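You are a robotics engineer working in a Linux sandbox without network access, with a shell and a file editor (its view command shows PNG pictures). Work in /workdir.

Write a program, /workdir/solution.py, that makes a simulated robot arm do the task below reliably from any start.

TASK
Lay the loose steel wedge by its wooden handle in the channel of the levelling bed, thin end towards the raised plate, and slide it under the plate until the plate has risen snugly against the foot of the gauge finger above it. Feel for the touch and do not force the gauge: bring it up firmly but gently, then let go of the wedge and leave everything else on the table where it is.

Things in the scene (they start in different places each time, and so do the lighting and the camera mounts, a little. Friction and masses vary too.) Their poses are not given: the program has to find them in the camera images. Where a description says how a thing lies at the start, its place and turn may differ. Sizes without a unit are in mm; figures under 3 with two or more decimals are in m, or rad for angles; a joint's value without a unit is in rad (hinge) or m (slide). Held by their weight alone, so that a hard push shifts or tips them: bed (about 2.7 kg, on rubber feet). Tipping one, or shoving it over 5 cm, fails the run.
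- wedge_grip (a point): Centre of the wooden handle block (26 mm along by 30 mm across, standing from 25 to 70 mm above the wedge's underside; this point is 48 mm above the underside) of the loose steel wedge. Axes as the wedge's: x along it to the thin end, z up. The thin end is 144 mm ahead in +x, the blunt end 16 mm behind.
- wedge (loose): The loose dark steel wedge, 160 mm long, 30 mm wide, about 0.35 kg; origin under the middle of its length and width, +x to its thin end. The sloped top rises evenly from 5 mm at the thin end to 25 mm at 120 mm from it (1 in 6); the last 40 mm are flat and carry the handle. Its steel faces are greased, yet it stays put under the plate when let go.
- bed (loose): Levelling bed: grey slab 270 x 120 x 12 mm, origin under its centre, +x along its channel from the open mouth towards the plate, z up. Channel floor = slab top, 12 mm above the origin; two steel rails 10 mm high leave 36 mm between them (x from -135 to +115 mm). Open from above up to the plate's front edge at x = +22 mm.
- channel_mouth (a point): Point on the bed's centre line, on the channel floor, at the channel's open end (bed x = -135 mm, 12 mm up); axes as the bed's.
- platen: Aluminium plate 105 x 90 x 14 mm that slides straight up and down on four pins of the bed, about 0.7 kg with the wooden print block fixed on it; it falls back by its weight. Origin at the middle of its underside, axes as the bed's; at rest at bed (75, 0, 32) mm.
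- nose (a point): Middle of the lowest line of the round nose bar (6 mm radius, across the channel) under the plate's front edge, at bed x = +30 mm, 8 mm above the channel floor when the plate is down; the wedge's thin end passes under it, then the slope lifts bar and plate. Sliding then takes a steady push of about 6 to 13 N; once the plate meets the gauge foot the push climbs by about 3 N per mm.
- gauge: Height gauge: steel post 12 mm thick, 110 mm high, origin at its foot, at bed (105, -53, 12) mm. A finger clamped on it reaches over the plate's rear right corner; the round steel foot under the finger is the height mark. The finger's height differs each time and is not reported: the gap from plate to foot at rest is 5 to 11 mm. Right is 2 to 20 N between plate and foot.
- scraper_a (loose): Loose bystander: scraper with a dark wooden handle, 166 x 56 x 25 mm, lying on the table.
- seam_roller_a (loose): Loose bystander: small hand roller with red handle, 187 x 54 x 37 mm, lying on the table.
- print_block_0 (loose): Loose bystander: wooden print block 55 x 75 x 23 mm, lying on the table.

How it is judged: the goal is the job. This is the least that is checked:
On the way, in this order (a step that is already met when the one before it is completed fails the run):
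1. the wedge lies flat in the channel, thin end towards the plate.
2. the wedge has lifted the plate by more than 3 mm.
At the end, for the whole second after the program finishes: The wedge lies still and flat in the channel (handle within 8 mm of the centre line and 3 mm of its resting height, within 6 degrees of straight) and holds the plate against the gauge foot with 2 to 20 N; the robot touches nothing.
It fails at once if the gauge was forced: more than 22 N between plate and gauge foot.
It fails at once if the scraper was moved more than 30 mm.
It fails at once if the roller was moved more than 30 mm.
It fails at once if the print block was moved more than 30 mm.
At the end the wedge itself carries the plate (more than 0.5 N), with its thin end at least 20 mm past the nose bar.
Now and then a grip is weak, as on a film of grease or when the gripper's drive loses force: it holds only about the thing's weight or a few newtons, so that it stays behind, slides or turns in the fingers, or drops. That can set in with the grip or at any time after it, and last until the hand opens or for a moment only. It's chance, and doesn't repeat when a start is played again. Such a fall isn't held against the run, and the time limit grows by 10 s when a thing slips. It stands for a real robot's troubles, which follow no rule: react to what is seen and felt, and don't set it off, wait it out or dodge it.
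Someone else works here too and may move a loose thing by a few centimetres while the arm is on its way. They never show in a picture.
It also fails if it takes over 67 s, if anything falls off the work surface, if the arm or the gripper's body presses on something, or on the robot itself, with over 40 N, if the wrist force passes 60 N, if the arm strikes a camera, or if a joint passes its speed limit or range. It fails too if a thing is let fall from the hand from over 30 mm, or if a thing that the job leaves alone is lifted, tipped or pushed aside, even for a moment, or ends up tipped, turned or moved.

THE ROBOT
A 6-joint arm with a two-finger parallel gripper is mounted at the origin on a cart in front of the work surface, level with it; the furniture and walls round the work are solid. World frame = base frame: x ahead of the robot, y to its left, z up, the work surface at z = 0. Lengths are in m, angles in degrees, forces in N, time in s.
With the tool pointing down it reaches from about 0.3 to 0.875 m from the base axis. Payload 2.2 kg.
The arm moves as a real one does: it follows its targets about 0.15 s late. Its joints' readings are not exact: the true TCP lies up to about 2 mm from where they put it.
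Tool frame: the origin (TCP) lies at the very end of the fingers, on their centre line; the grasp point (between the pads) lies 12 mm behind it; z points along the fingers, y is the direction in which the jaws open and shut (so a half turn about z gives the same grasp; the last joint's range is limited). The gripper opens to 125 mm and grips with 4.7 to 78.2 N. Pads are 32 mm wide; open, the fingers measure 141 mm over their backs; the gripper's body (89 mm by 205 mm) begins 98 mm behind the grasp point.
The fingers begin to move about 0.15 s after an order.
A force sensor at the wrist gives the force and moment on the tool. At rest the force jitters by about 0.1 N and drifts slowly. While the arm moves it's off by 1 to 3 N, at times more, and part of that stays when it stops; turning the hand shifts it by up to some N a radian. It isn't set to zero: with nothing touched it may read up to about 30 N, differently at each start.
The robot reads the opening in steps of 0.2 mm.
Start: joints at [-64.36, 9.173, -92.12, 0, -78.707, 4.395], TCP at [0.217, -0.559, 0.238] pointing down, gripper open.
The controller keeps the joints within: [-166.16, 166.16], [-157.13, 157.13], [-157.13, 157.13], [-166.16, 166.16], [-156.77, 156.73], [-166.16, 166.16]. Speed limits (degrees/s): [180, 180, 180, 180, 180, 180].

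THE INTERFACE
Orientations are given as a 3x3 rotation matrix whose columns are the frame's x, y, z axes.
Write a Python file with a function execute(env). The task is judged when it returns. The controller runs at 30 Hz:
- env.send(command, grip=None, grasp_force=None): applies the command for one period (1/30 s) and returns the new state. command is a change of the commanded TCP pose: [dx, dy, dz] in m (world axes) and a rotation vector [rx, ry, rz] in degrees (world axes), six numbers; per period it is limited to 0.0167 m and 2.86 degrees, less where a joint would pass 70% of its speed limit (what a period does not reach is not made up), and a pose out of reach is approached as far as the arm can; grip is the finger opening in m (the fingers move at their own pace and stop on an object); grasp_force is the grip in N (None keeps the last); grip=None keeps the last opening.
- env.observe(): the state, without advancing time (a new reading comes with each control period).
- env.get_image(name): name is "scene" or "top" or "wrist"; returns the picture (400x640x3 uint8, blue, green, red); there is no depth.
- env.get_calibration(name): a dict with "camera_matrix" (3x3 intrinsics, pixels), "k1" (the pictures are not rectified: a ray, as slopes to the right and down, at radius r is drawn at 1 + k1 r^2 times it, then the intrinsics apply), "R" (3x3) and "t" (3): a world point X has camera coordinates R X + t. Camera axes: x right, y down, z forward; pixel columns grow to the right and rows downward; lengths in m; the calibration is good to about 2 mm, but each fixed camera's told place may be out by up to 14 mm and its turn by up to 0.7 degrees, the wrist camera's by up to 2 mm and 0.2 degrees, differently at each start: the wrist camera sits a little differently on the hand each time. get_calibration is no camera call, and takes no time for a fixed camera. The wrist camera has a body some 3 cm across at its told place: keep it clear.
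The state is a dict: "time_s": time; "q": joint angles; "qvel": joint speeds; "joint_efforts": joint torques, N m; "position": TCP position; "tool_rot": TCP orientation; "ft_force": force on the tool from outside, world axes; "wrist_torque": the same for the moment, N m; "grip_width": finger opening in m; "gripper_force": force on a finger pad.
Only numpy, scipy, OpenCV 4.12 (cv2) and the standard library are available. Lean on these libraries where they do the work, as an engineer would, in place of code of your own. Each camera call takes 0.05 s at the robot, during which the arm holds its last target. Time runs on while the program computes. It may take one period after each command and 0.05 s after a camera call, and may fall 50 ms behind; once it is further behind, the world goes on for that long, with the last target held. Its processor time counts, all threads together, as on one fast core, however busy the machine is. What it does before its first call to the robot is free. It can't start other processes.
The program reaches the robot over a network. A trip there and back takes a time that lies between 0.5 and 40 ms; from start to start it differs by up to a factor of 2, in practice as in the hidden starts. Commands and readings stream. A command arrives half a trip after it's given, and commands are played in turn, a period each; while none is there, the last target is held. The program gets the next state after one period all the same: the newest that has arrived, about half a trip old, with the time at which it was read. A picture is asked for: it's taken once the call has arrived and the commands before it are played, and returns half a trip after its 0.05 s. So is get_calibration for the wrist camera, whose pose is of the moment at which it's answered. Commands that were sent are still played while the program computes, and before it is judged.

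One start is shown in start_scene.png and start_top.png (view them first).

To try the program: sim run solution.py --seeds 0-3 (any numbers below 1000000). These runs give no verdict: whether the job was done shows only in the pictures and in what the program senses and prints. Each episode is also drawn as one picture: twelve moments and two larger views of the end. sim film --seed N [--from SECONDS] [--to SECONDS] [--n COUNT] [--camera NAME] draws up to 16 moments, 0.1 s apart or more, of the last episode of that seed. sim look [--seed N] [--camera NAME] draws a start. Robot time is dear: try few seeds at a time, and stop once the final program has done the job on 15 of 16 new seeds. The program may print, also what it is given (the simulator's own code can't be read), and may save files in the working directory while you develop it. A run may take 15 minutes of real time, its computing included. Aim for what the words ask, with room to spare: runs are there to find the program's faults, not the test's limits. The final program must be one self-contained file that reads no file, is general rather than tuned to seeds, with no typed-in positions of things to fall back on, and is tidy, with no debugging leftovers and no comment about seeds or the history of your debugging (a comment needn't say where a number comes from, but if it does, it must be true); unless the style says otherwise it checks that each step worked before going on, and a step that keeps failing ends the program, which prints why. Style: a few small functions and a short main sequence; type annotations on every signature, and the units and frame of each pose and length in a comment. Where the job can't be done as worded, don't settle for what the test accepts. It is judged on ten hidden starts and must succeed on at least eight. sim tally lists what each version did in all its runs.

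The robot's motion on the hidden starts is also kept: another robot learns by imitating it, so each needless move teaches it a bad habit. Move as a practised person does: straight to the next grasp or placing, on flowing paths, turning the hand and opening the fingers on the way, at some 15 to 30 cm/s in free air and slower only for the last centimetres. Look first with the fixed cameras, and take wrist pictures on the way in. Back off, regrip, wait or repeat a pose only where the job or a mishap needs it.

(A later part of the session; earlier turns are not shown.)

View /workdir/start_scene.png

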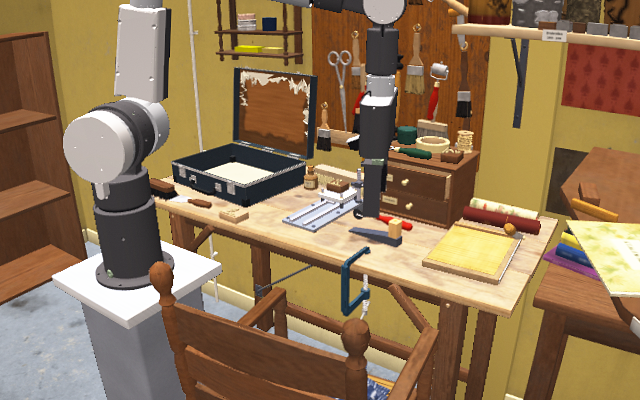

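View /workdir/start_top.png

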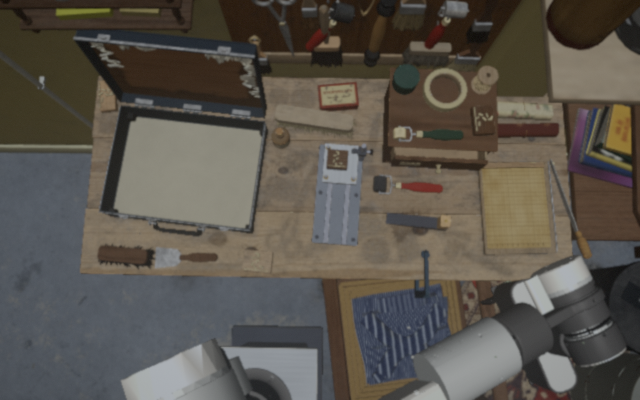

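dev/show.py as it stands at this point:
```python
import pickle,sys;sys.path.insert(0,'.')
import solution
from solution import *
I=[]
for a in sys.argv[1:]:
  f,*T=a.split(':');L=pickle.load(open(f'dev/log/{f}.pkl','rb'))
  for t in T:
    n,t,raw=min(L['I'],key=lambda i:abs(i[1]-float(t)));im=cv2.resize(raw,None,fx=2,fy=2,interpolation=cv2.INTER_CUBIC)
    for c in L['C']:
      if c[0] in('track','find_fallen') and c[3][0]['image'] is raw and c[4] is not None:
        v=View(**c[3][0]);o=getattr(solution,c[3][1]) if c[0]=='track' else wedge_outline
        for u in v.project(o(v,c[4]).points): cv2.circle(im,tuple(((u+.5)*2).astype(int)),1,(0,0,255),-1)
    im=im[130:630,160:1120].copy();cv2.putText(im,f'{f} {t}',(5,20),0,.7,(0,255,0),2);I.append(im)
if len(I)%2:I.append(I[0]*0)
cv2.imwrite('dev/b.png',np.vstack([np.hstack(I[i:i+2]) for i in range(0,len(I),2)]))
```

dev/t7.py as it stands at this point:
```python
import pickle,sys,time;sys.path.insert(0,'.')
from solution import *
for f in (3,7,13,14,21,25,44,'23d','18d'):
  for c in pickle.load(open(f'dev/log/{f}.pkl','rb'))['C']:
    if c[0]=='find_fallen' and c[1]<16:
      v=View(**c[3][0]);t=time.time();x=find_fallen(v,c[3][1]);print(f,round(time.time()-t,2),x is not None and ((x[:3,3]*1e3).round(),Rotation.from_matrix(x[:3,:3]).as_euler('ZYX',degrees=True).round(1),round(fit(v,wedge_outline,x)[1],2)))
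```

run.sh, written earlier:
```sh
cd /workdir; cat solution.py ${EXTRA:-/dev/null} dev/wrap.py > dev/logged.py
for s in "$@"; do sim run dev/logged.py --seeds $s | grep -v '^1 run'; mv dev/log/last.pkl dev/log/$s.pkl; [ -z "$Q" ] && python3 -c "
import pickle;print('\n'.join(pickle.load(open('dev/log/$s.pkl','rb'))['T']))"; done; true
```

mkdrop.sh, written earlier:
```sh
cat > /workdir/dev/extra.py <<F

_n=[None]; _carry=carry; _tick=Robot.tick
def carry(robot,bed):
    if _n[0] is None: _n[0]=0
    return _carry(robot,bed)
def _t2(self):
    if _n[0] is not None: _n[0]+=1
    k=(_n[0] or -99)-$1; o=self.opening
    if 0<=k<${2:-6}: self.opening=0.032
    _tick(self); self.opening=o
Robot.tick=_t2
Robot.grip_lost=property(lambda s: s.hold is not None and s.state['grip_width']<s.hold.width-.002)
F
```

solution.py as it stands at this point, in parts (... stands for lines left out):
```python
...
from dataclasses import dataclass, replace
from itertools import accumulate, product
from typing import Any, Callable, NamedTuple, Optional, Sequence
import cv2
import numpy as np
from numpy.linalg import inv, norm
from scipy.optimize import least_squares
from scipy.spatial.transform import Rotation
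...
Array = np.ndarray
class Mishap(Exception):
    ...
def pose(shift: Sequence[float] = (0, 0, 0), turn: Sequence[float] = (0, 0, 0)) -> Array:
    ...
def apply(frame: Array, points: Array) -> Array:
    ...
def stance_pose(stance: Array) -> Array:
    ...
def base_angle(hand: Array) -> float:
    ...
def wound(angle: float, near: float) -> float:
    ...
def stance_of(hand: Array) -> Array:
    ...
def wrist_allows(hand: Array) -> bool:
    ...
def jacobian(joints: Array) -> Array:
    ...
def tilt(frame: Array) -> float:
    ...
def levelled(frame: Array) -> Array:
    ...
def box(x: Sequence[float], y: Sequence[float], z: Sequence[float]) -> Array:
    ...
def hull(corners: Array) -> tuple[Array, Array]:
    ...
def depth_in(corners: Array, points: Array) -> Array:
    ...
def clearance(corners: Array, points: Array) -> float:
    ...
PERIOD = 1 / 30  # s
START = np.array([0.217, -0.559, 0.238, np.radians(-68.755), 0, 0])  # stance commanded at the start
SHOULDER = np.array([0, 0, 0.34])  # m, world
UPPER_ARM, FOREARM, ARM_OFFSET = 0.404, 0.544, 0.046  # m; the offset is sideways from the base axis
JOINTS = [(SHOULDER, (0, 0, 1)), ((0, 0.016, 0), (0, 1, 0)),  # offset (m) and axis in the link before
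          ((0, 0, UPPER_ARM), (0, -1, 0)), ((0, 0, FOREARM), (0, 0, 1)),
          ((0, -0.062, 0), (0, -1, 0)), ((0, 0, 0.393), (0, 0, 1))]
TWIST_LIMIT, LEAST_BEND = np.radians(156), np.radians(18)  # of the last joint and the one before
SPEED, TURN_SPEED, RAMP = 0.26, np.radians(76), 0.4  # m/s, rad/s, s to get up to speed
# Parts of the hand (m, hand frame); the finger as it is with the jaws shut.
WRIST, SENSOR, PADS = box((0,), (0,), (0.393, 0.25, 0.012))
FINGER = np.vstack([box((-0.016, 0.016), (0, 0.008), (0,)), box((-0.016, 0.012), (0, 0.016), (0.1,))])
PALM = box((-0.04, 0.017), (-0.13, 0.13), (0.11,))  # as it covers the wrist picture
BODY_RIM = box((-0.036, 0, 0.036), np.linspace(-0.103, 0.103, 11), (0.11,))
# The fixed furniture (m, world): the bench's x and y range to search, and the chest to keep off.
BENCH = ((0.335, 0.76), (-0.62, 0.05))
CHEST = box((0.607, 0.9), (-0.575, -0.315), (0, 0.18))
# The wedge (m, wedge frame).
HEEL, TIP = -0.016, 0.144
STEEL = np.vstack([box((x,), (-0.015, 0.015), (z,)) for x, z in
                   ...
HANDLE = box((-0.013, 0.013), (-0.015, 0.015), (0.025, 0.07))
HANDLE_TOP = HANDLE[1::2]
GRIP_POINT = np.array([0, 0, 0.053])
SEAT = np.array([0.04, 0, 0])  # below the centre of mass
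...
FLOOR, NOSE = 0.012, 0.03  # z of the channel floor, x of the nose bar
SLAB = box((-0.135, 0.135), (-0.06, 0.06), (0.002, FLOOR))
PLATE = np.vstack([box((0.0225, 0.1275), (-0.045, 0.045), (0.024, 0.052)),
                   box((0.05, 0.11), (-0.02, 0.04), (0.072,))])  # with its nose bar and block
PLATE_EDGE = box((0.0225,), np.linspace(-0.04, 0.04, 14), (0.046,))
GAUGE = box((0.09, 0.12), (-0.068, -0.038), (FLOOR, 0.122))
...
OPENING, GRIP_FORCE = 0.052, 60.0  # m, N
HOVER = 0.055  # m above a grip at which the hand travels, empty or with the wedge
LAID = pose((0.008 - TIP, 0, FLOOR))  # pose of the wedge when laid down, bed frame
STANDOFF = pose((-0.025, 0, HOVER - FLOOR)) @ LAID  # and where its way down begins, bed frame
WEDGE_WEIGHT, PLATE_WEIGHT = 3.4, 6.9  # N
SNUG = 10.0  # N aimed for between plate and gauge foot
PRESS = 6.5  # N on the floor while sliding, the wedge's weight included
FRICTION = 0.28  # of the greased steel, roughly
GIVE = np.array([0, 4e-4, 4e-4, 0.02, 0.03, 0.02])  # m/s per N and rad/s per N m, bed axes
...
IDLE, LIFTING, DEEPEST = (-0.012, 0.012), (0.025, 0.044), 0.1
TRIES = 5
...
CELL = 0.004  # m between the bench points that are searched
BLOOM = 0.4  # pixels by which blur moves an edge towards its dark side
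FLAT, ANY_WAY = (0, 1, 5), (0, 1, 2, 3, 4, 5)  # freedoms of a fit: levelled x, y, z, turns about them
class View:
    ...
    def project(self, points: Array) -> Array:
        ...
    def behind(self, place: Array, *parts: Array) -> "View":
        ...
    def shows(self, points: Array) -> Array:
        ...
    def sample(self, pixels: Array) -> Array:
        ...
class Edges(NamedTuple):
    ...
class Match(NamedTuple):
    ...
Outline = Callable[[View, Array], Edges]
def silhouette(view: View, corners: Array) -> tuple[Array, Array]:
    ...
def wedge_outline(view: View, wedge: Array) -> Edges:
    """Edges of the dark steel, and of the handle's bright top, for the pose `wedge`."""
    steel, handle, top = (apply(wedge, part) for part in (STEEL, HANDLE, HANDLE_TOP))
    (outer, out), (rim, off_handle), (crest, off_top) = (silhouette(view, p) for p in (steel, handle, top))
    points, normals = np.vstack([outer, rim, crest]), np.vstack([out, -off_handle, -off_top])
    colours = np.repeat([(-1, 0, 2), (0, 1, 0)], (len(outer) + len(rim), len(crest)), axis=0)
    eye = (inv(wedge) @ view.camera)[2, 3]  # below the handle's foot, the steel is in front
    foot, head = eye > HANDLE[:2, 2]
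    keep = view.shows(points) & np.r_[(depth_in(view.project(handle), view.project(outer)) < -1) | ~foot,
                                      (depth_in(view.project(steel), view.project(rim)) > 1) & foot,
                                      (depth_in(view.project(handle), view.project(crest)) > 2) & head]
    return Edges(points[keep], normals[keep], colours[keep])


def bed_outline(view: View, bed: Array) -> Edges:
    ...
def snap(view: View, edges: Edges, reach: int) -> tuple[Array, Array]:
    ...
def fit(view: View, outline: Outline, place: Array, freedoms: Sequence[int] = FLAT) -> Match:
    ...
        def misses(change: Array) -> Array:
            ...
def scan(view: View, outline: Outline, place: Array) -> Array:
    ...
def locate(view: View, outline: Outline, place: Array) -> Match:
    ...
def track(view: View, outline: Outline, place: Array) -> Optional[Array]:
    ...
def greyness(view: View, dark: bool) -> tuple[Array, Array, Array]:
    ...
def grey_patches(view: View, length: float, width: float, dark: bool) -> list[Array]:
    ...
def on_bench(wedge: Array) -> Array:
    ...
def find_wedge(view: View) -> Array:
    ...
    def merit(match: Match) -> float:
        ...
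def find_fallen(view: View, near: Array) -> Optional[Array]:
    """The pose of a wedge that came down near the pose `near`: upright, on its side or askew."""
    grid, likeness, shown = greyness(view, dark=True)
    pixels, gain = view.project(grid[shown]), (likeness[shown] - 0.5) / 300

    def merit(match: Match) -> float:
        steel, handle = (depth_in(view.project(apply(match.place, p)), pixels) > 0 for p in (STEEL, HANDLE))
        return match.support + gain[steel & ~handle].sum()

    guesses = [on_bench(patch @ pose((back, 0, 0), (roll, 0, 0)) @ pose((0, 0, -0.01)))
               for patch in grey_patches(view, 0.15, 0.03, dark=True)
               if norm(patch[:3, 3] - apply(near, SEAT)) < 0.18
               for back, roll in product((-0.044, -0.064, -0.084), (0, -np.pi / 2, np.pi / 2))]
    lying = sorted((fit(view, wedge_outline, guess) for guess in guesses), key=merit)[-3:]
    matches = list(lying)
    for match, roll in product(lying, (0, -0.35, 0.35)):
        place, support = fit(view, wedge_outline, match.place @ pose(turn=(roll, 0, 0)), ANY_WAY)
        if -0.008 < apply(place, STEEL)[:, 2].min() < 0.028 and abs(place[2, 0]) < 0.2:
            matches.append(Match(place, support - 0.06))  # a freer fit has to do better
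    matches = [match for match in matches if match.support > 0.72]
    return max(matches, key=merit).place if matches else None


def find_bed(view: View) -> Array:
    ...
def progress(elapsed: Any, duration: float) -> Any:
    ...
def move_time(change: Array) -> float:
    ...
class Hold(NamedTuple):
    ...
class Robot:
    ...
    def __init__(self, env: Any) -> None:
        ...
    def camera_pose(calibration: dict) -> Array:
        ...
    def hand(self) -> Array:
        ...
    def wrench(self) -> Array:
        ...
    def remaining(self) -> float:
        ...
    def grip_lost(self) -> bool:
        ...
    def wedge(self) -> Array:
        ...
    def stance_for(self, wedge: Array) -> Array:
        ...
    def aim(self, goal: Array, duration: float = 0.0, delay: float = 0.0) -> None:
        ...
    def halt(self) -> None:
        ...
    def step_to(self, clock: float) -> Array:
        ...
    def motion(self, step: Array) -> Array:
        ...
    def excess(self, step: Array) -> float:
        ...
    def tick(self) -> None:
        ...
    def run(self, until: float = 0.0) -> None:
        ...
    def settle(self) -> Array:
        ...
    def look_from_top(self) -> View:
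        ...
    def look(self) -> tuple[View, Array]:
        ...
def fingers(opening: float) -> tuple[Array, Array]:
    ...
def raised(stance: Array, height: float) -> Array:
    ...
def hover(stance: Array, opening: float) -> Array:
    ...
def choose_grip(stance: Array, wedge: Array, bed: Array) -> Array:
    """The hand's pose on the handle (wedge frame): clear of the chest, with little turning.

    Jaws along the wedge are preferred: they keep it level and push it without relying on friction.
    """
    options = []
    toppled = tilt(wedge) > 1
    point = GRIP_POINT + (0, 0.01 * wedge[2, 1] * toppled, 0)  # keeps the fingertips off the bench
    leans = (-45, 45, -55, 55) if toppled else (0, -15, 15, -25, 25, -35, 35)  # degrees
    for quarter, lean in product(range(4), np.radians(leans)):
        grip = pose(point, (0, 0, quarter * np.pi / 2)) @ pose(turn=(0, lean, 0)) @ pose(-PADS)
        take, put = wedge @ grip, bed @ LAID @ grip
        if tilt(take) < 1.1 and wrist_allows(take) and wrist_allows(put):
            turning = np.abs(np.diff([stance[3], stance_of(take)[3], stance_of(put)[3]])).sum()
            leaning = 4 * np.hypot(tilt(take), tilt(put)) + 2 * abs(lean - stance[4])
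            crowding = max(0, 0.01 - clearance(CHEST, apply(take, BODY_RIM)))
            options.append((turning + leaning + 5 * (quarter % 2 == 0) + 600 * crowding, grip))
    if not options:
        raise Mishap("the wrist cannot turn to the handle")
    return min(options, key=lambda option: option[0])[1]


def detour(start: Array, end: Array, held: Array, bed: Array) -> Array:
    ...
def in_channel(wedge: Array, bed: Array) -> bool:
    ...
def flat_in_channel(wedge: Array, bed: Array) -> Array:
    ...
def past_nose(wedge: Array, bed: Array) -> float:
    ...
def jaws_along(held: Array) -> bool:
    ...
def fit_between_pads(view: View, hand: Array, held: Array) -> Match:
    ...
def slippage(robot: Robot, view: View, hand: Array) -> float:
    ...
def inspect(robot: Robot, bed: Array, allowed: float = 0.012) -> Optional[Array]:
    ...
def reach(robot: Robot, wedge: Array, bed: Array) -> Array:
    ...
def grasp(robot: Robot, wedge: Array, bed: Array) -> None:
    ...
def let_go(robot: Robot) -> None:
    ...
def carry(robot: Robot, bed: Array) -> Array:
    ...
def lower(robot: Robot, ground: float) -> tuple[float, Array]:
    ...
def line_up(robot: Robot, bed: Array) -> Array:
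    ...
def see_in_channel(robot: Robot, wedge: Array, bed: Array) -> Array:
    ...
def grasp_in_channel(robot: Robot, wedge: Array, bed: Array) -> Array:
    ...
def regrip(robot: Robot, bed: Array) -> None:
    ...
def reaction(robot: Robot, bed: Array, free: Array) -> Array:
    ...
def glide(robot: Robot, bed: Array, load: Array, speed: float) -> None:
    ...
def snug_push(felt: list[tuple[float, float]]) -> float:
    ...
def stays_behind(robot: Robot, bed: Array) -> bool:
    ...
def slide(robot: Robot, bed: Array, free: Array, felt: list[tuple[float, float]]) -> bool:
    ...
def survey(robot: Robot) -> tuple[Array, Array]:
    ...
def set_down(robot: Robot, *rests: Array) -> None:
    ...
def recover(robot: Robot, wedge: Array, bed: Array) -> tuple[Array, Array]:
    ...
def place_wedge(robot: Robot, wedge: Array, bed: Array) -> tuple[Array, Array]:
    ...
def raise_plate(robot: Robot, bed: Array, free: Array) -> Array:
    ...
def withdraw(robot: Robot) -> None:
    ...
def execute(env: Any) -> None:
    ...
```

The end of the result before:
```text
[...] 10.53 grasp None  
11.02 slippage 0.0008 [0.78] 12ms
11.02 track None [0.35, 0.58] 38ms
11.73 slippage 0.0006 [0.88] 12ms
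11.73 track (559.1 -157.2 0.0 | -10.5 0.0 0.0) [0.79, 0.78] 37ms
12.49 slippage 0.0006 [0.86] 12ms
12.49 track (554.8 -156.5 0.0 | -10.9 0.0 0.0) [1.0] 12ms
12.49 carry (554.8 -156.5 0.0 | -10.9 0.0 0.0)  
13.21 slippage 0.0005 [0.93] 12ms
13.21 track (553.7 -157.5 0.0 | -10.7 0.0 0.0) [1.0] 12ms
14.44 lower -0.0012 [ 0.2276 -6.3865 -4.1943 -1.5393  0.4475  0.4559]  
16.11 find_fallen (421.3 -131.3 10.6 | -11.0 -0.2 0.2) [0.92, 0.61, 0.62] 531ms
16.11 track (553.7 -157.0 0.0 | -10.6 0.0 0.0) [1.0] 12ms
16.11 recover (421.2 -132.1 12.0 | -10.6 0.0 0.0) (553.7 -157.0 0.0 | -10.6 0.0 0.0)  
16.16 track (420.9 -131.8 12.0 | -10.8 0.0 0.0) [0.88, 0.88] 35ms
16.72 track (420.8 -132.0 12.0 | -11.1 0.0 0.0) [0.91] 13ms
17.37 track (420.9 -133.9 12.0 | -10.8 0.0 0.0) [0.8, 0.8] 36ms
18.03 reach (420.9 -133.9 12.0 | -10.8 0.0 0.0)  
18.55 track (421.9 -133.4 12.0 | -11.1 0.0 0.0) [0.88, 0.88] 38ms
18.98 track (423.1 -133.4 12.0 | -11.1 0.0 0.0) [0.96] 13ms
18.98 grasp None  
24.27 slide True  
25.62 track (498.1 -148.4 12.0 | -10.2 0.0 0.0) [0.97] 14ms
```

```bash
cd /workdir; python3 dev/show.py 23:9.65:16.31:20.2:21.7 18:10.53:17.37
```

View /workdir/dev/b.png

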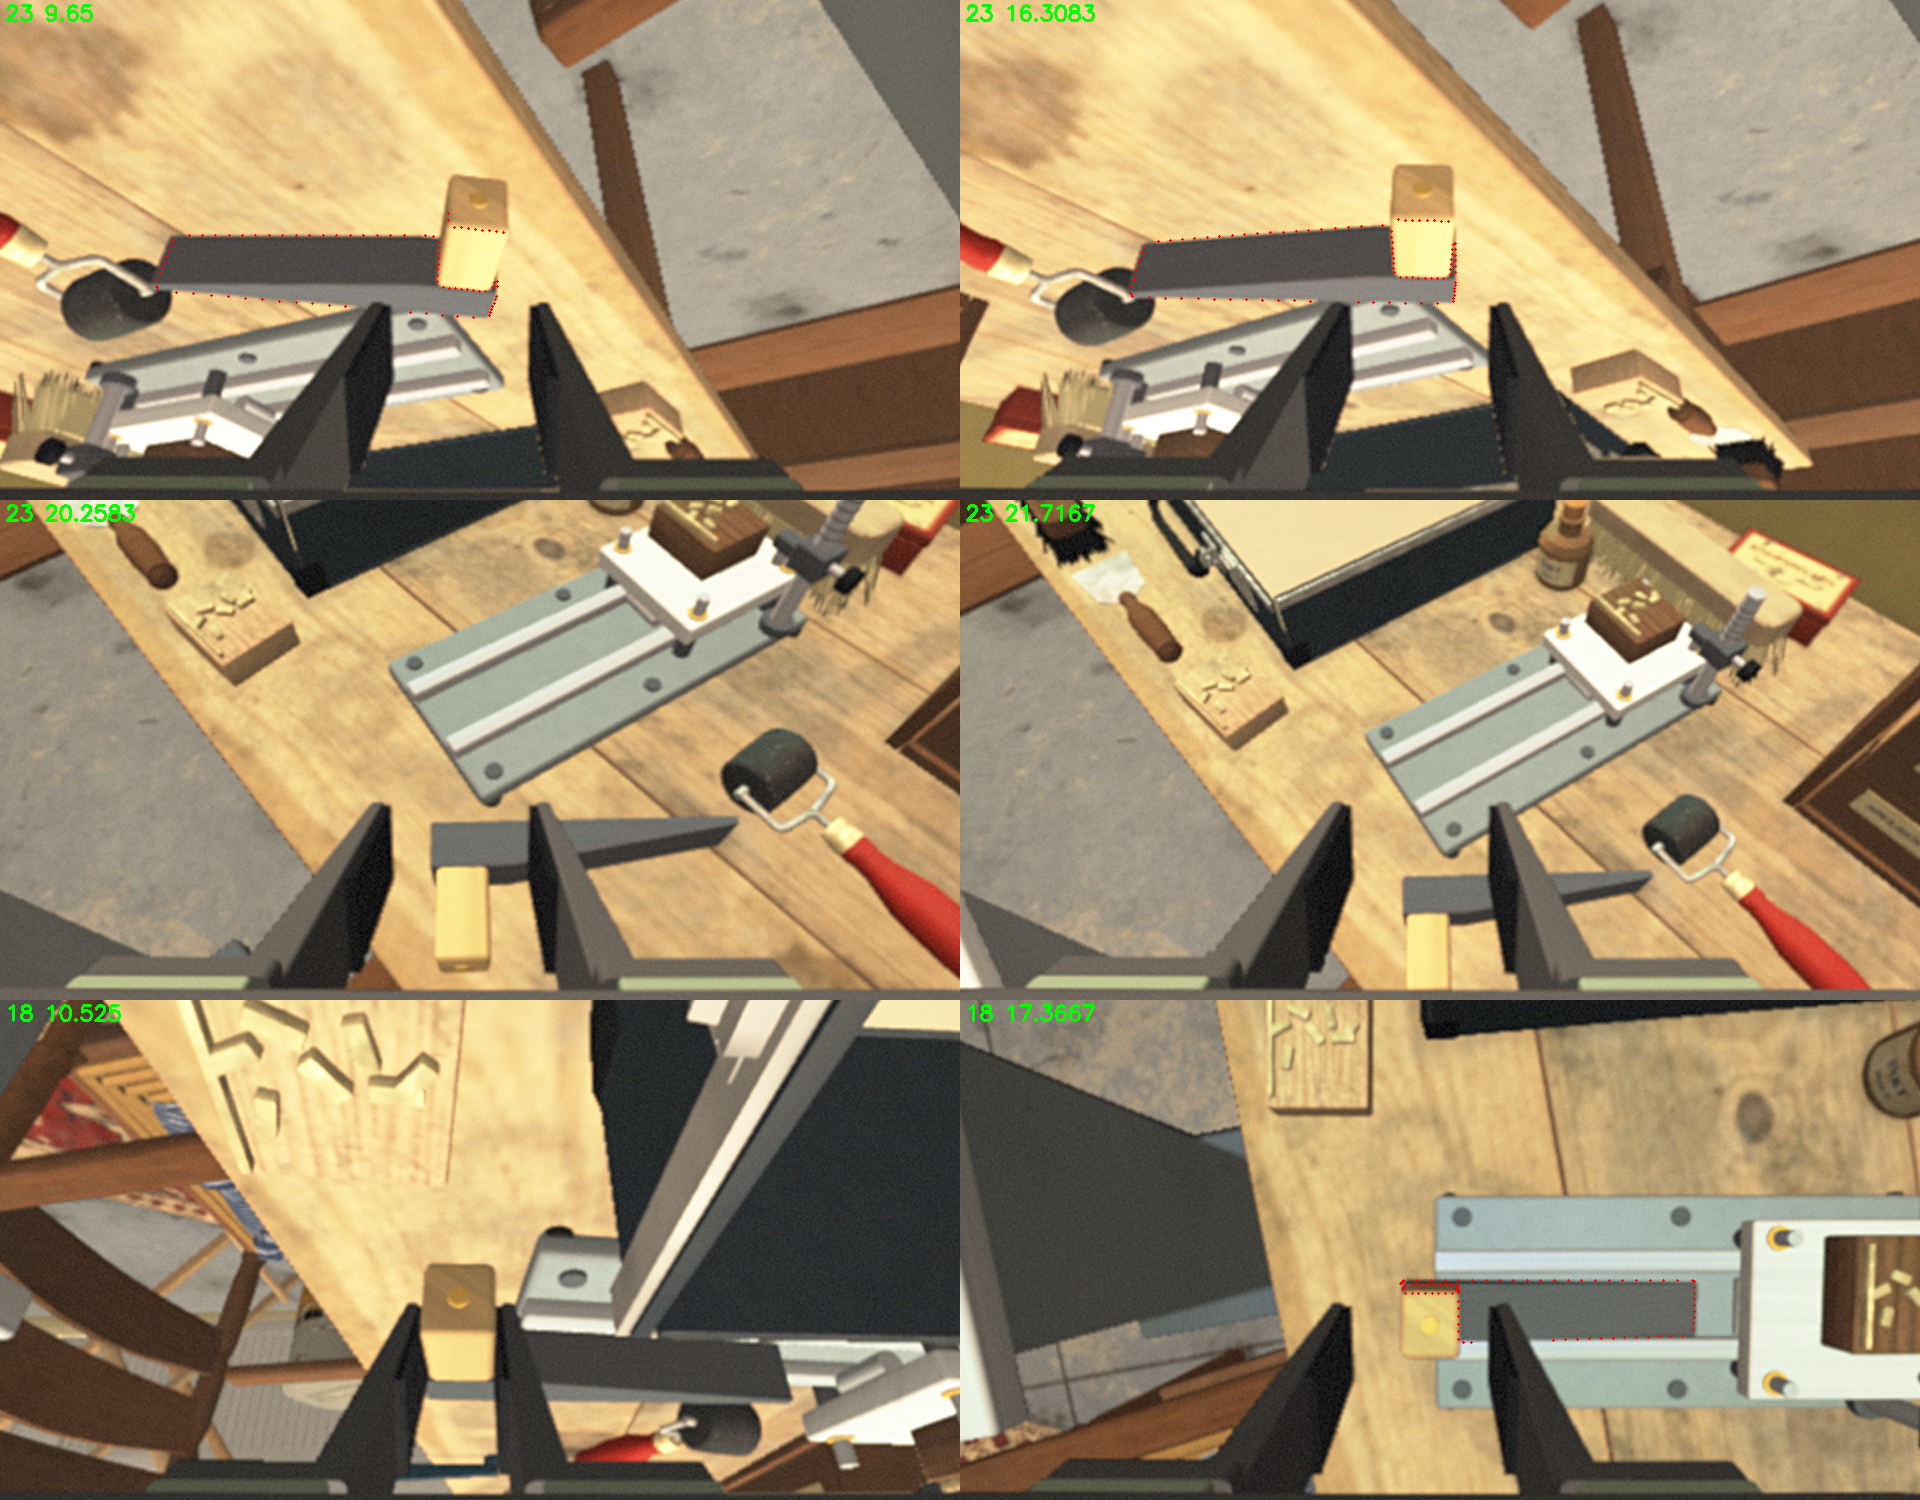

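```bash
cd /workdir; python3 - <<'E'
s=open('solution.py').read()
def rep(a,b):
    global s
    assert s.count(a)==1,(a,s.count(a)); s=s.replace(a,b)
rep("2 * abs(lean - stance[4])","2 * abs(stance_of(take)[4] - stance[4])")
rep('''apply(take, BODY_RIM)))
''','''apply(take, BODY_RIM)))
            crowding += max(0, 0.15 - apply(take, CAMERA)[2])
''')
rep("FINGER = np.vstack","CAMERA = np.array([0.077, 0, 0.205])\nFINGER = np.vstack")
rep('''    eye = (inv(wedge) @ view.camera)[2, 3]  # below the handle's foot, the steel is in front
    foot, head = eye > HANDLE[:2, 2]
''','''    in_front = (inv(wedge) @ view.camera)[2, 3] > HANDLE[0, 2]  # the handle, of the steel
    lit = tilt(wedge) < 0.7  # the handle's top
''')
rep("| ~foot","| ~in_front");rep("& foot","& in_front");rep("& head","& lit")
rep("for guess in guesses), key","for guess in (near, *guesses)), key")
rep('''    matches = list(lying)
    for match, roll in product(lying, (0, -0.35, 0.35)):
        place, support = fit(view, wedge_outline, match.place @ pose(turn=(roll, 0, 0)), ANY_WAY)
        if -0.008 < apply(place, STEEL)[:, 2].min() < 0.028 and abs(place[2, 0]) < 0.2:
            matches.append(Match(place, support - 0.06))  # a freer fit has to do better
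    matches = [match for match in matches if match.support > 0.72]
''','''    askew = [fit(view, wedge_outline, match.place @ pose(turn=(roll, 0, 0)), ANY_WAY)
             for match, roll in product(lying, (0, -0.35, 0.35))]
    matches = lying + [Match(place, support - 0.06) for place, support in askew]  # these must do better
    matches = [m for m in matches if m.support > 0.72 and abs(m.place[2, 0]) < 0.2
               and -0.008 < apply(m.place, STEEL)[:, 2].min() < 0.028]
''')
rep("for guess in (near, *guesses))","for guess in (on_bench(near), *guesses))")
open('solution.py','w').write(s)
E
OMP_NUM_THREADS=1 python3 dev/t7.py; bash dev/mkdrop.sh 36 4; EXTRA=dev/extra.py bash dev/run.sh 23 | grep -v -e ' fit ' -e detour -e 'None \[0.0, 0.0'
cat > dev/across.py <<'E'

def choose_grip(s,w,b): return pose(GRIP_POINT-PADS)
E
EXTRA=dev/across.py bash dev/run.sh 17; python3 dev/plot.py 17:s
```

View /workdir/dev/a.png

```text
3 0.49 (array([ 362., -267.,    0.]), array([-7.2, -0. , -0. ]), 0.93)
7 0.47 (array([ 390., -121.,   10.]), array([-6.7, -6.7,  0. ]), 0.99)
13 0.48 (array([ 400., -160.,   13.]), array([-6.6, -0.4, -0.4]), 0.91)
14 0.46 (array([ 447., -258.,    0.]), array([-49.3,   0. ,   0. ]), 0.91)
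21 0.51 (array([ 519., -273.,    0.]), array([-131.1,    0. ,    0. ]), 0.97)
25 0.49 (array([ 382., -207.,    0.]), array([-4.6,  0. ,  0. ]), 0.99)
25 0.45 (array([ 385., -206.,    0.]), array([-4.8,  0. ,  0. ]), 1.0)
44 0.51 (array([ 351., -235.,   14.]), array([10.5, -0.2, -0.1]), 0.89)
23d 0.68 (array([ 403., -208.,   15.]), array([-40.7,   0. ,  90. ]), 1.0)
23d 0.47 (array([ 404., -207.,   15.]), array([-40.7,   0. ,  90. ]), 0.99)
18d 0.47 (array([ 396., -137.,   28.]), array([ -7.7,  -1. , -90.4]), 0.97)
18d 0.46 (array([ 395., -136.,   28.]), array([ -7.9,  -0.8, -89.9]), 0.94)
18d 0.47 (array([ 396., -137.,   29.]), array([ -7.3,   0.6, -90.3]), 0.99)
seed 23: ran (15.82 s, 1.57 s of it while the program computed)
  peaks (forces smoothed over 0.04 s; joint_speed as a share of its limit): {'wrist_N': 12.04, 'joint_speed': 0.56}; upsets: ['wedge was moved 27 mm at 1.0 s']
  printed:
    Mishap: the fingers lost their hold.
    Mishap: the wedge may not lie flat on the channel floor.
    Stopped: the wedge cannot be found again.
seed 23 drawn, picture: /workdir/pics/film_36_23.png
0.12 find_wedge (428.1 -258.9 0.0 | -96.2 0.0 0.0)  86ms
0.17 find_bed (570.0 -169.9 0.0 | -10.1 0.0 0.0)  86ms
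0.23 track (425.7 -248.1 0.0 | -94.0 0.0 0.0) [1.0] 13ms
1.45 track (447.7 -231.8 0.0 | -94.6 0.0 0.0) [0.17, 0.92] 42ms
2.16 track (446.2 -233.6 0.0 | -94.3 0.0 0.0) [0.88, 0.88] 37ms
2.83 reach (446.2 -233.6 0.0 | -94.3 0.0 0.0)  
3.26 track (446.1 -235.4 0.0 | -94.2 0.0 0.0) [1.0] 12ms
3.26 grasp None  
3.76 slippage 0.0005 [1.0] 11ms
3.76 track (569.8 -159.2 0.0 | -10.0 0.0 0.0) [0.22, 0.81] 36ms
4.39 slippage 0.0005 [1.0] 11ms
4.39 track (568.1 -158.7 0.0 | -9.3 0.0 0.0) [0.95] 15ms
6.27 find_fallen (402.7 -208.5 15.0 | -40.4 0.0 90.0) [1.0, 1.0, 1.0] 795ms
6.27 track (570.3 -161.8 0.0 | -9.7 0.0 0.0) [0.95] 15ms
6.27 recover (402.7 -208.5 15.0 | -40.4 0.0 90.0) (570.3 -161.8 0.0 | -9.7 0.0 0.0)  
6.33 track (402.6 -208.4 15.0 | -40.3 0.0 90.0) [1.0] 12ms
6.45 track (402.5 -208.5 15.0 | -40.3 0.0 90.0) [1.0] 11ms
7.18 track (401.7 -208.0 15.0 | -40.5 0.0 90.0) [1.0] 13ms
7.85 reach (401.7 -208.0 15.0 | -40.5 0.0 90.0)  
8.28 track (403.0 -207.7 15.0 | -40.1 0.0 90.0) [1.0] 13ms
8.28 grasp None  
8.78 slippage 0.0007 [0.93] 11ms
8.78 track (568.1 -161.4 0.0 | -9.7 0.0 0.0) [1.0] 12ms
9.53 slippage 0.0003 [0.99] 12ms
9.53 track (570.2 -162.2 0.0 | -9.8 0.0 0.0) [1.0] 10ms
10.29 slippage 0.0004 [0.9] 12ms
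10.29 track None [0.7, 0.7] 37ms
10.53 slippage 0.0006 [0.82] 12ms
10.53 track None [0.7, 0.7] 33ms
10.69 slippage 0.0004 [0.81] 13ms
10.69 track (572.3 -162.5 0.0 | -9.9 0.0 0.0) [0.73, 0.73] 35ms
10.69 carry (572.3 -162.5 0.0 | -9.9 0.0 0.0)  
11.42 slippage 0.0003 [0.91] 10ms
11.42 track (571.1 -162.9 0.0 | -9.6 0.0 0.0) [0.71, 0.73] 35ms
11.65 lower 0.014 [-19.8106   6.35    -6.0137   2.1911  -0.2791   0.0958]  
13.40 find_fallen None [0.61, 0.61, 0.6] 640ms
14.46 find_fallen None [0.56, 0.57, 0.76] 152ms
seed 17: ran (14.31 s, 0.12 s of it while the program computed)
  peaks (forces smoothed over 0.04 s; joint_speed as a share of its limit): {'wrist_N': 14.88, 'joint_speed': 0.33}
  printed:
    idle 1.6 lift 6.2 target 12.9 past 55.0 [-13.85  -0.93   8.93   0.11  -0.43   0.04] (-1.1 -0.2 -42.3 | -0.1 0.0 -0.0) (-59.0 0.4 12.1 | 0.0 0.0 0.2)
    Done: the plate is snug, with the thin end 55 mm past the nose bar.
seed 17 drawn, picture: /workdir/pics/film_37_17.png
0.11 find_wedge (437.5 -325.5 0.0 | -72.2 0.0 0.0)  88ms
0.17 find_bed (526.0 -159.9 0.0 | -3.4 0.0 0.0)  79ms
0.23 track (451.7 -335.6 0.0 | -71.5 0.0 0.0) [1.0] 15ms
1.25 track (452.1 -335.4 0.0 | -71.4 0.0 0.0) [1.0] 11ms
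1.90 track (451.8 -334.4 0.0 | -71.6 0.0 0.0) [0.86, 0.86] 39ms
2.57 reach (451.8 -334.4 0.0 | -71.6 0.0 0.0)  
2.99 track (452.0 -334.0 0.0 | -71.6 0.0 0.0) [0.85, 0.85] 35ms
2.99 fit (452.2 -334.7 7.5 | -71.6 1.5 0.0) 1.0  12ms
2.99 grasp None  
3.48 slippage 0.0001 [1.0] 11ms
3.48 track None [0.0, 0.0] 15ms
3.48 detour [-0.  0. -0.  0.  0.  0.]  
3.90 slippage 0.0003 [0.98] 12ms
3.90 track (538.9 -166.0 0.0 | -2.9 0.0 0.0) [0.0, 1.0] 23ms
4.65 slippage 0.0001 [1.0] 11ms
4.65 track (540.6 -170.0 0.0 | -3.4 0.0 0.0) [0.96] 11ms
4.65 carry (540.6 -170.0 0.0 | -3.4 0.0 0.0)  
5.38 slippage 0.001 [0.85] 12ms
5.38 track (540.8 -170.0 0.0 | -3.4 0.0 0.0) [0.95] 10ms
6.24 lower 0.0 [ 7.8088  0.0707 -7.1393  0.17    0.4436  0.2841]  
6.79 track (415.1 -163.3 12.0 | -3.3 0.1 -0.0) [0.79, 0.79] 35ms
7.35 track (435.2 -163.9 12.1 | -3.4 0.1 0.1) [0.98] 15ms
7.90 track (447.7 -164.0 12.1 | -3.6 0.4 0.2) [0.87, 0.87] 33ms
8.45 track (457.2 -164.6 12.1 | -3.6 0.2 0.2) [0.88] 11ms
9.01 track (465.1 -164.7 12.1 | -3.7 0.0 0.2) [0.79, 0.79] 35ms
9.56 track (472.0 -164.8 12.1 | -3.9 -0.0 0.2) [0.84, 0.84] 35ms
10.12 track (477.8 -165.5 12.2 | -3.7 -0.0 0.2) [0.77, 0.77] 34ms
10.67 track (480.7 -165.8 12.1 | -3.6 0.2 0.2) [0.77, 0.77] 35ms
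11.22 track (481.3 -165.6 12.2 | -3.7 0.2 0.2) [0.77, 0.77] 33ms
11.62 slide True  
13.01 track (482.0 -165.7 12.0 | -2.7 0.0 0.0) [0.97] 13ms
```

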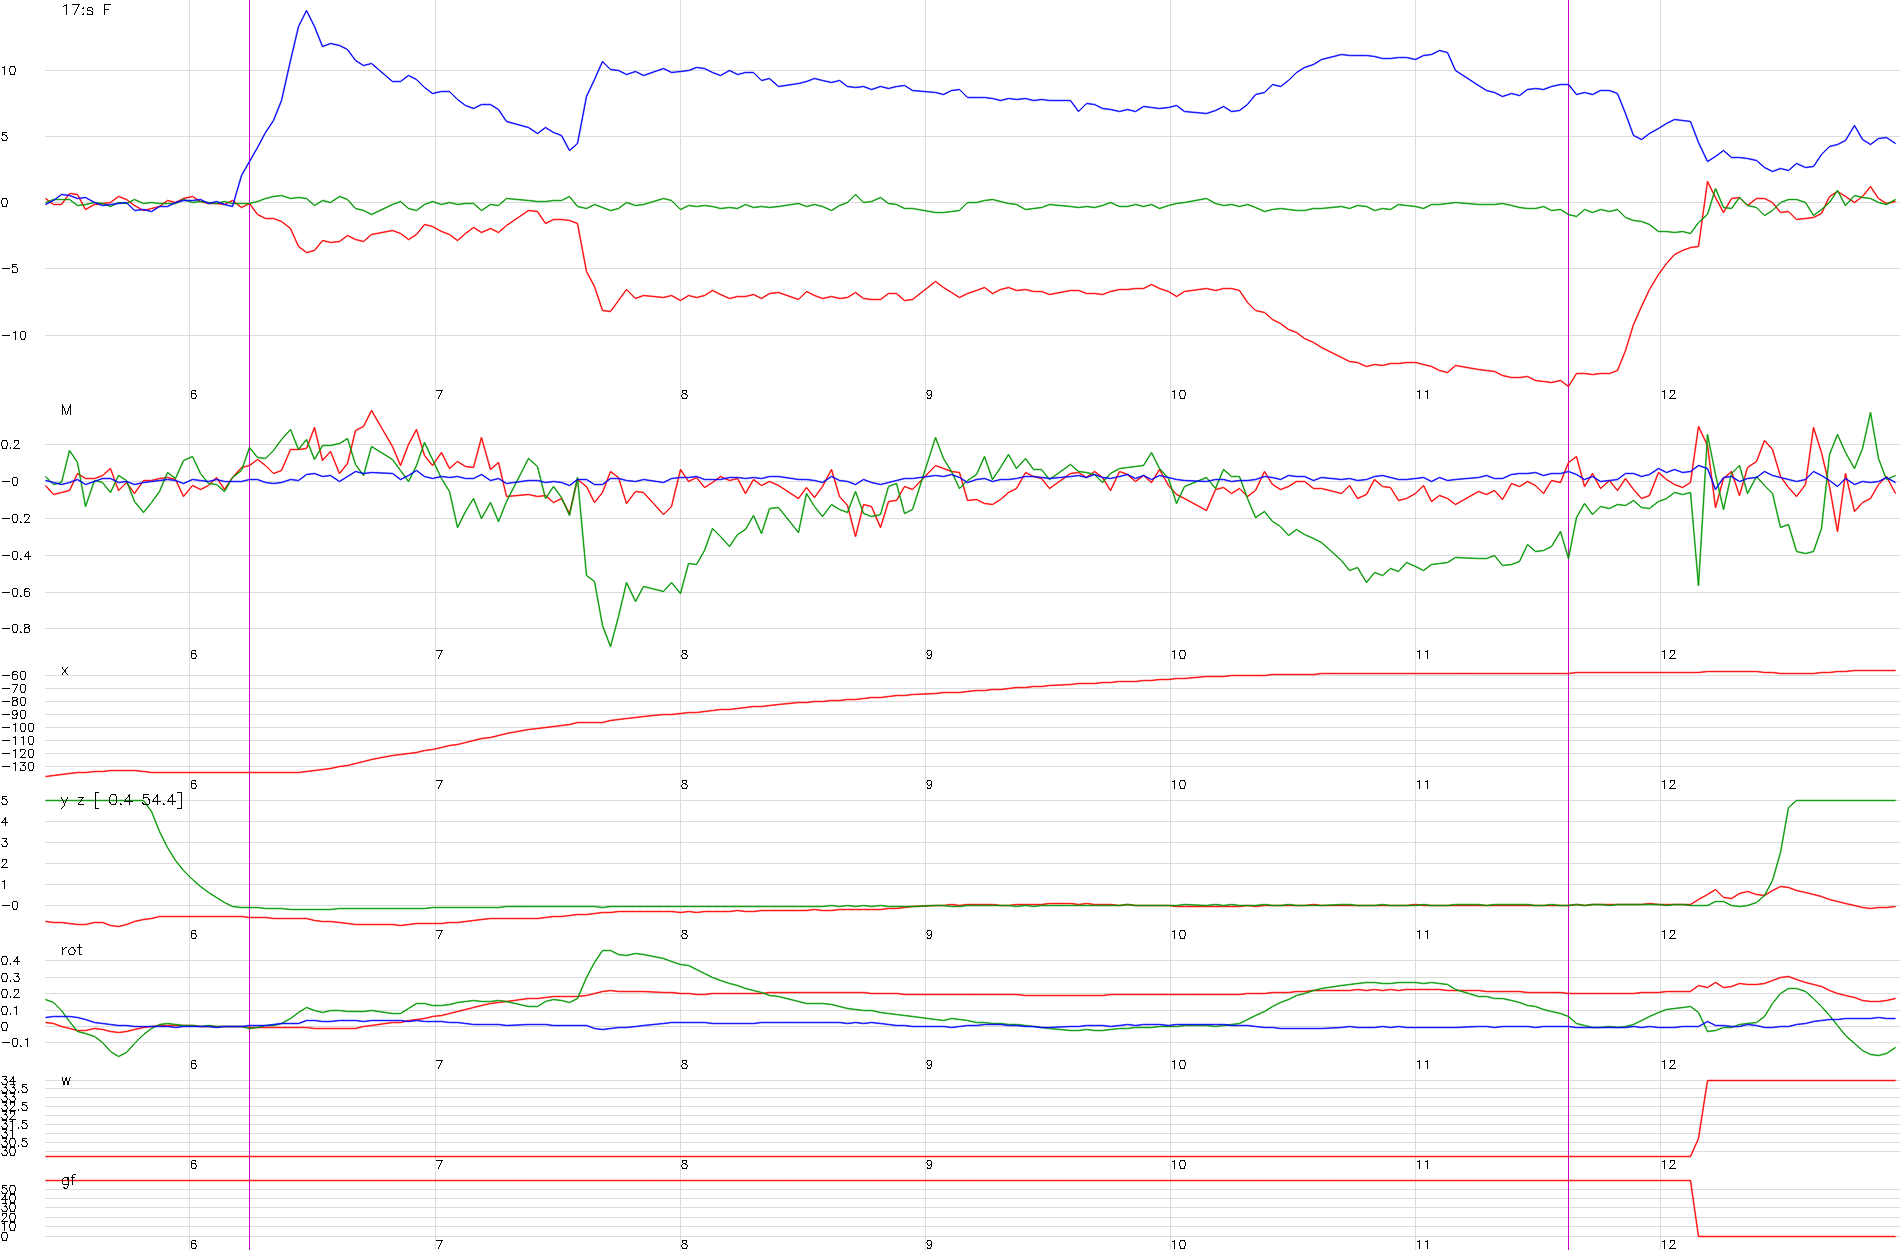

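```bash
cd /workdir; python3 dev/show.py 23:10.69:11.42:12.8:14.3; python3 -c "
import pickle
for c,k,s in pickle.load(open('dev/log/23.pkl','rb'))['S']:
  if 11.0<s['time_s']<12.3: print(s['time_s'],round(s['grip_width'],4),s['position'].round(4),s['ft_force'].round(1),s['wrist_torque'].round(2))"
```

View /workdir/dev/b.png

```text
11.025 0.0258 [ 0.4168 -0.1338  0.1004] [-20.8   6.   -3.9] [ 2.   -0.18 -0.01]
11.0583 0.0258 [ 0.4182 -0.1339  0.0988] [-21.2   6.   -4.8] [ 2.07 -0.2   0.01]
11.0917 0.0258 [ 0.4199 -0.1341  0.0968] [-21.1   5.6  -5.7] [ 2.14 -0.21  0.02]
11.125 0.0258 [ 0.4216 -0.1344  0.0945] [-21.5   5.1  -5.4] [ 2.15 -0.22  0.02]
11.1583 0.0258 [ 0.4235 -0.1348  0.0923] [-20.3   5.2  -5.3] [ 2.13 -0.22  0.03]
11.1917 0.0258 [ 0.4254 -0.1353  0.0899] [-20.4   5.4  -4.9] [ 2.13 -0.24  0.04]
11.225 0.0258 [ 0.4274 -0.1357  0.0874] [-20.3   6.4  -5.2] [ 2.16 -0.24  0.07]
11.2583 0.0258 [ 0.4293 -0.1362  0.085 ] [-20.5   5.9  -4.7] [ 2.17 -0.26  0.08]
11.2917 0.0258 [ 0.431  -0.1366  0.0828] [-19.7   5.4  -5.5] [ 2.18 -0.27  0.09]
11.325 0.0258 [ 0.4327 -0.137   0.0808] [-21.2   6.   -5. ] [ 2.19 -0.29  0.1 ]
11.3583 0.0258 [ 0.434  -0.1373  0.079 ] [-20.5   6.6  -6.3] [ 2.21 -0.29  0.09]
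11.45 0.0258 [ 0.4367 -0.1379  0.0759] [-19.1   6.4  -5.8] [ 2.2  -0.29  0.1 ]
11.4833 0.0258 [ 0.4372 -0.138   0.0754] [-20.1   5.8  -5.7] [ 2.17 -0.27  0.07]
11.5167 0.0258 [ 0.4376 -0.138   0.075 ] [-20.3   5.4  -4.4] [ 2.1  -0.21  0.03]
11.55 0.0258 [ 0.4382 -0.138   0.0744] [-19.8   5.   -4.4] [ 2.09 -0.24  0.07]
11.5833 0.0258 [ 0.4386 -0.138   0.0735] [-19.9   5.8  -4.6] [ 2.01 -0.37  0.04]
11.6167 0.0258 [ 0.4388 -0.1383  0.0732] [-21.2   6.1  -1.9] [ 1.4  -0.36 -0.05]
11.65 0.0258 [ 0.439  -0.1386  0.0731] [-21.8   6.7   0.3] [ 0.98 -0.2  -0.17]
11.6833 0.0258 [ 0.4393 -0.139   0.073 ] [-21.    7.5   3. ] [ 0.43 -0.11 -0.15]
11.7167 0.0258 [ 0.4395 -0.1394  0.0729] [-21.2   8.6   7.1] [-0.27 -0.04 -0.1 ]
11.75 0.0258 [ 0.4396 -0.1398  0.0729] [-20.7   8.9   9.9] [-0.76 -0.01 -0.07]
11.7833 0.0258 [ 0.4396 -0.1402  0.0728] [-20.8   8.7  10.6] [-0.93  0.02 -0.03]
11.8167 0.0258 [ 0.4397 -0.1403  0.0728] [-20.8   8.8  10.9] [-1.    0.06 -0.07]
11.85 0.0258 [ 0.4397 -0.1403  0.0728] [-21.    8.2  10.3] [-1.    0.06 -0.08]
11.8833 0.0258 [ 0.4397 -0.1403  0.0728] [-21.   8.  10.] [-0.95  0.06 -0.06]
11.9167 0.0258 [ 0.4397 -0.1403  0.0728] [-20.7   7.7   8.9] [-0.8  0.   0. ]
11.95 0.0258 [ 0.4397 -0.1403  0.0729] [-20.1   5.5   5.7] [-0.45 -0.19  0.19]
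11.9833 0.0258 [ 0.4397 -0.1403  0.0729] [-19.6   4.    3. ] [-0.1  -0.27  0.23]
12.0167 0.0258 [ 0.4397 -0.1402  0.073 ] [-20.5   4.4   1.1] [ 0.36 -0.22  0.06]
12.05 0.0258 [ 0.4397 -0.1399  0.073 ] [-20.6   4.6  -0. ] [ 0.59 -0.23  0.06]
12.0833 0.0258 [ 0.4397 -0.1396  0.0731] [-20.6   4.9   0.1] [ 0.7  -0.24  0.02]
12.1167 0.0258 [ 0.4397 -0.1394  0.0731] [-20.6   4.8  -0.6] [ 0.78 -0.27  0.03]
12.15 0.0258 [ 0.4397 -0.1393  0.0731] [-20.4   5.   -0.7] [ 0.85 -0.29  0.05]
12.1833 0.026 [ 0.4396 -0.1391  0.0731] [-21.    4.6  -0.3] [ 1.05 -0.34  0.03]
12.2167 0.0301 [ 0.4397 -0.1388  0.0726] [-20.4   6.   -2.4] [ 1.46 -0.28  0.09]
12.25 0.0368 [ 0.4395 -0.1387  0.0727] [-21.   6.  -1.] [ 1.29 -0.21  0.  ]
12.2833 0.0441 [ 0.4394 -0.1387  0.0727] [-20.3   5.7  -1.8] [ 1.37 -0.25  0.05]
```

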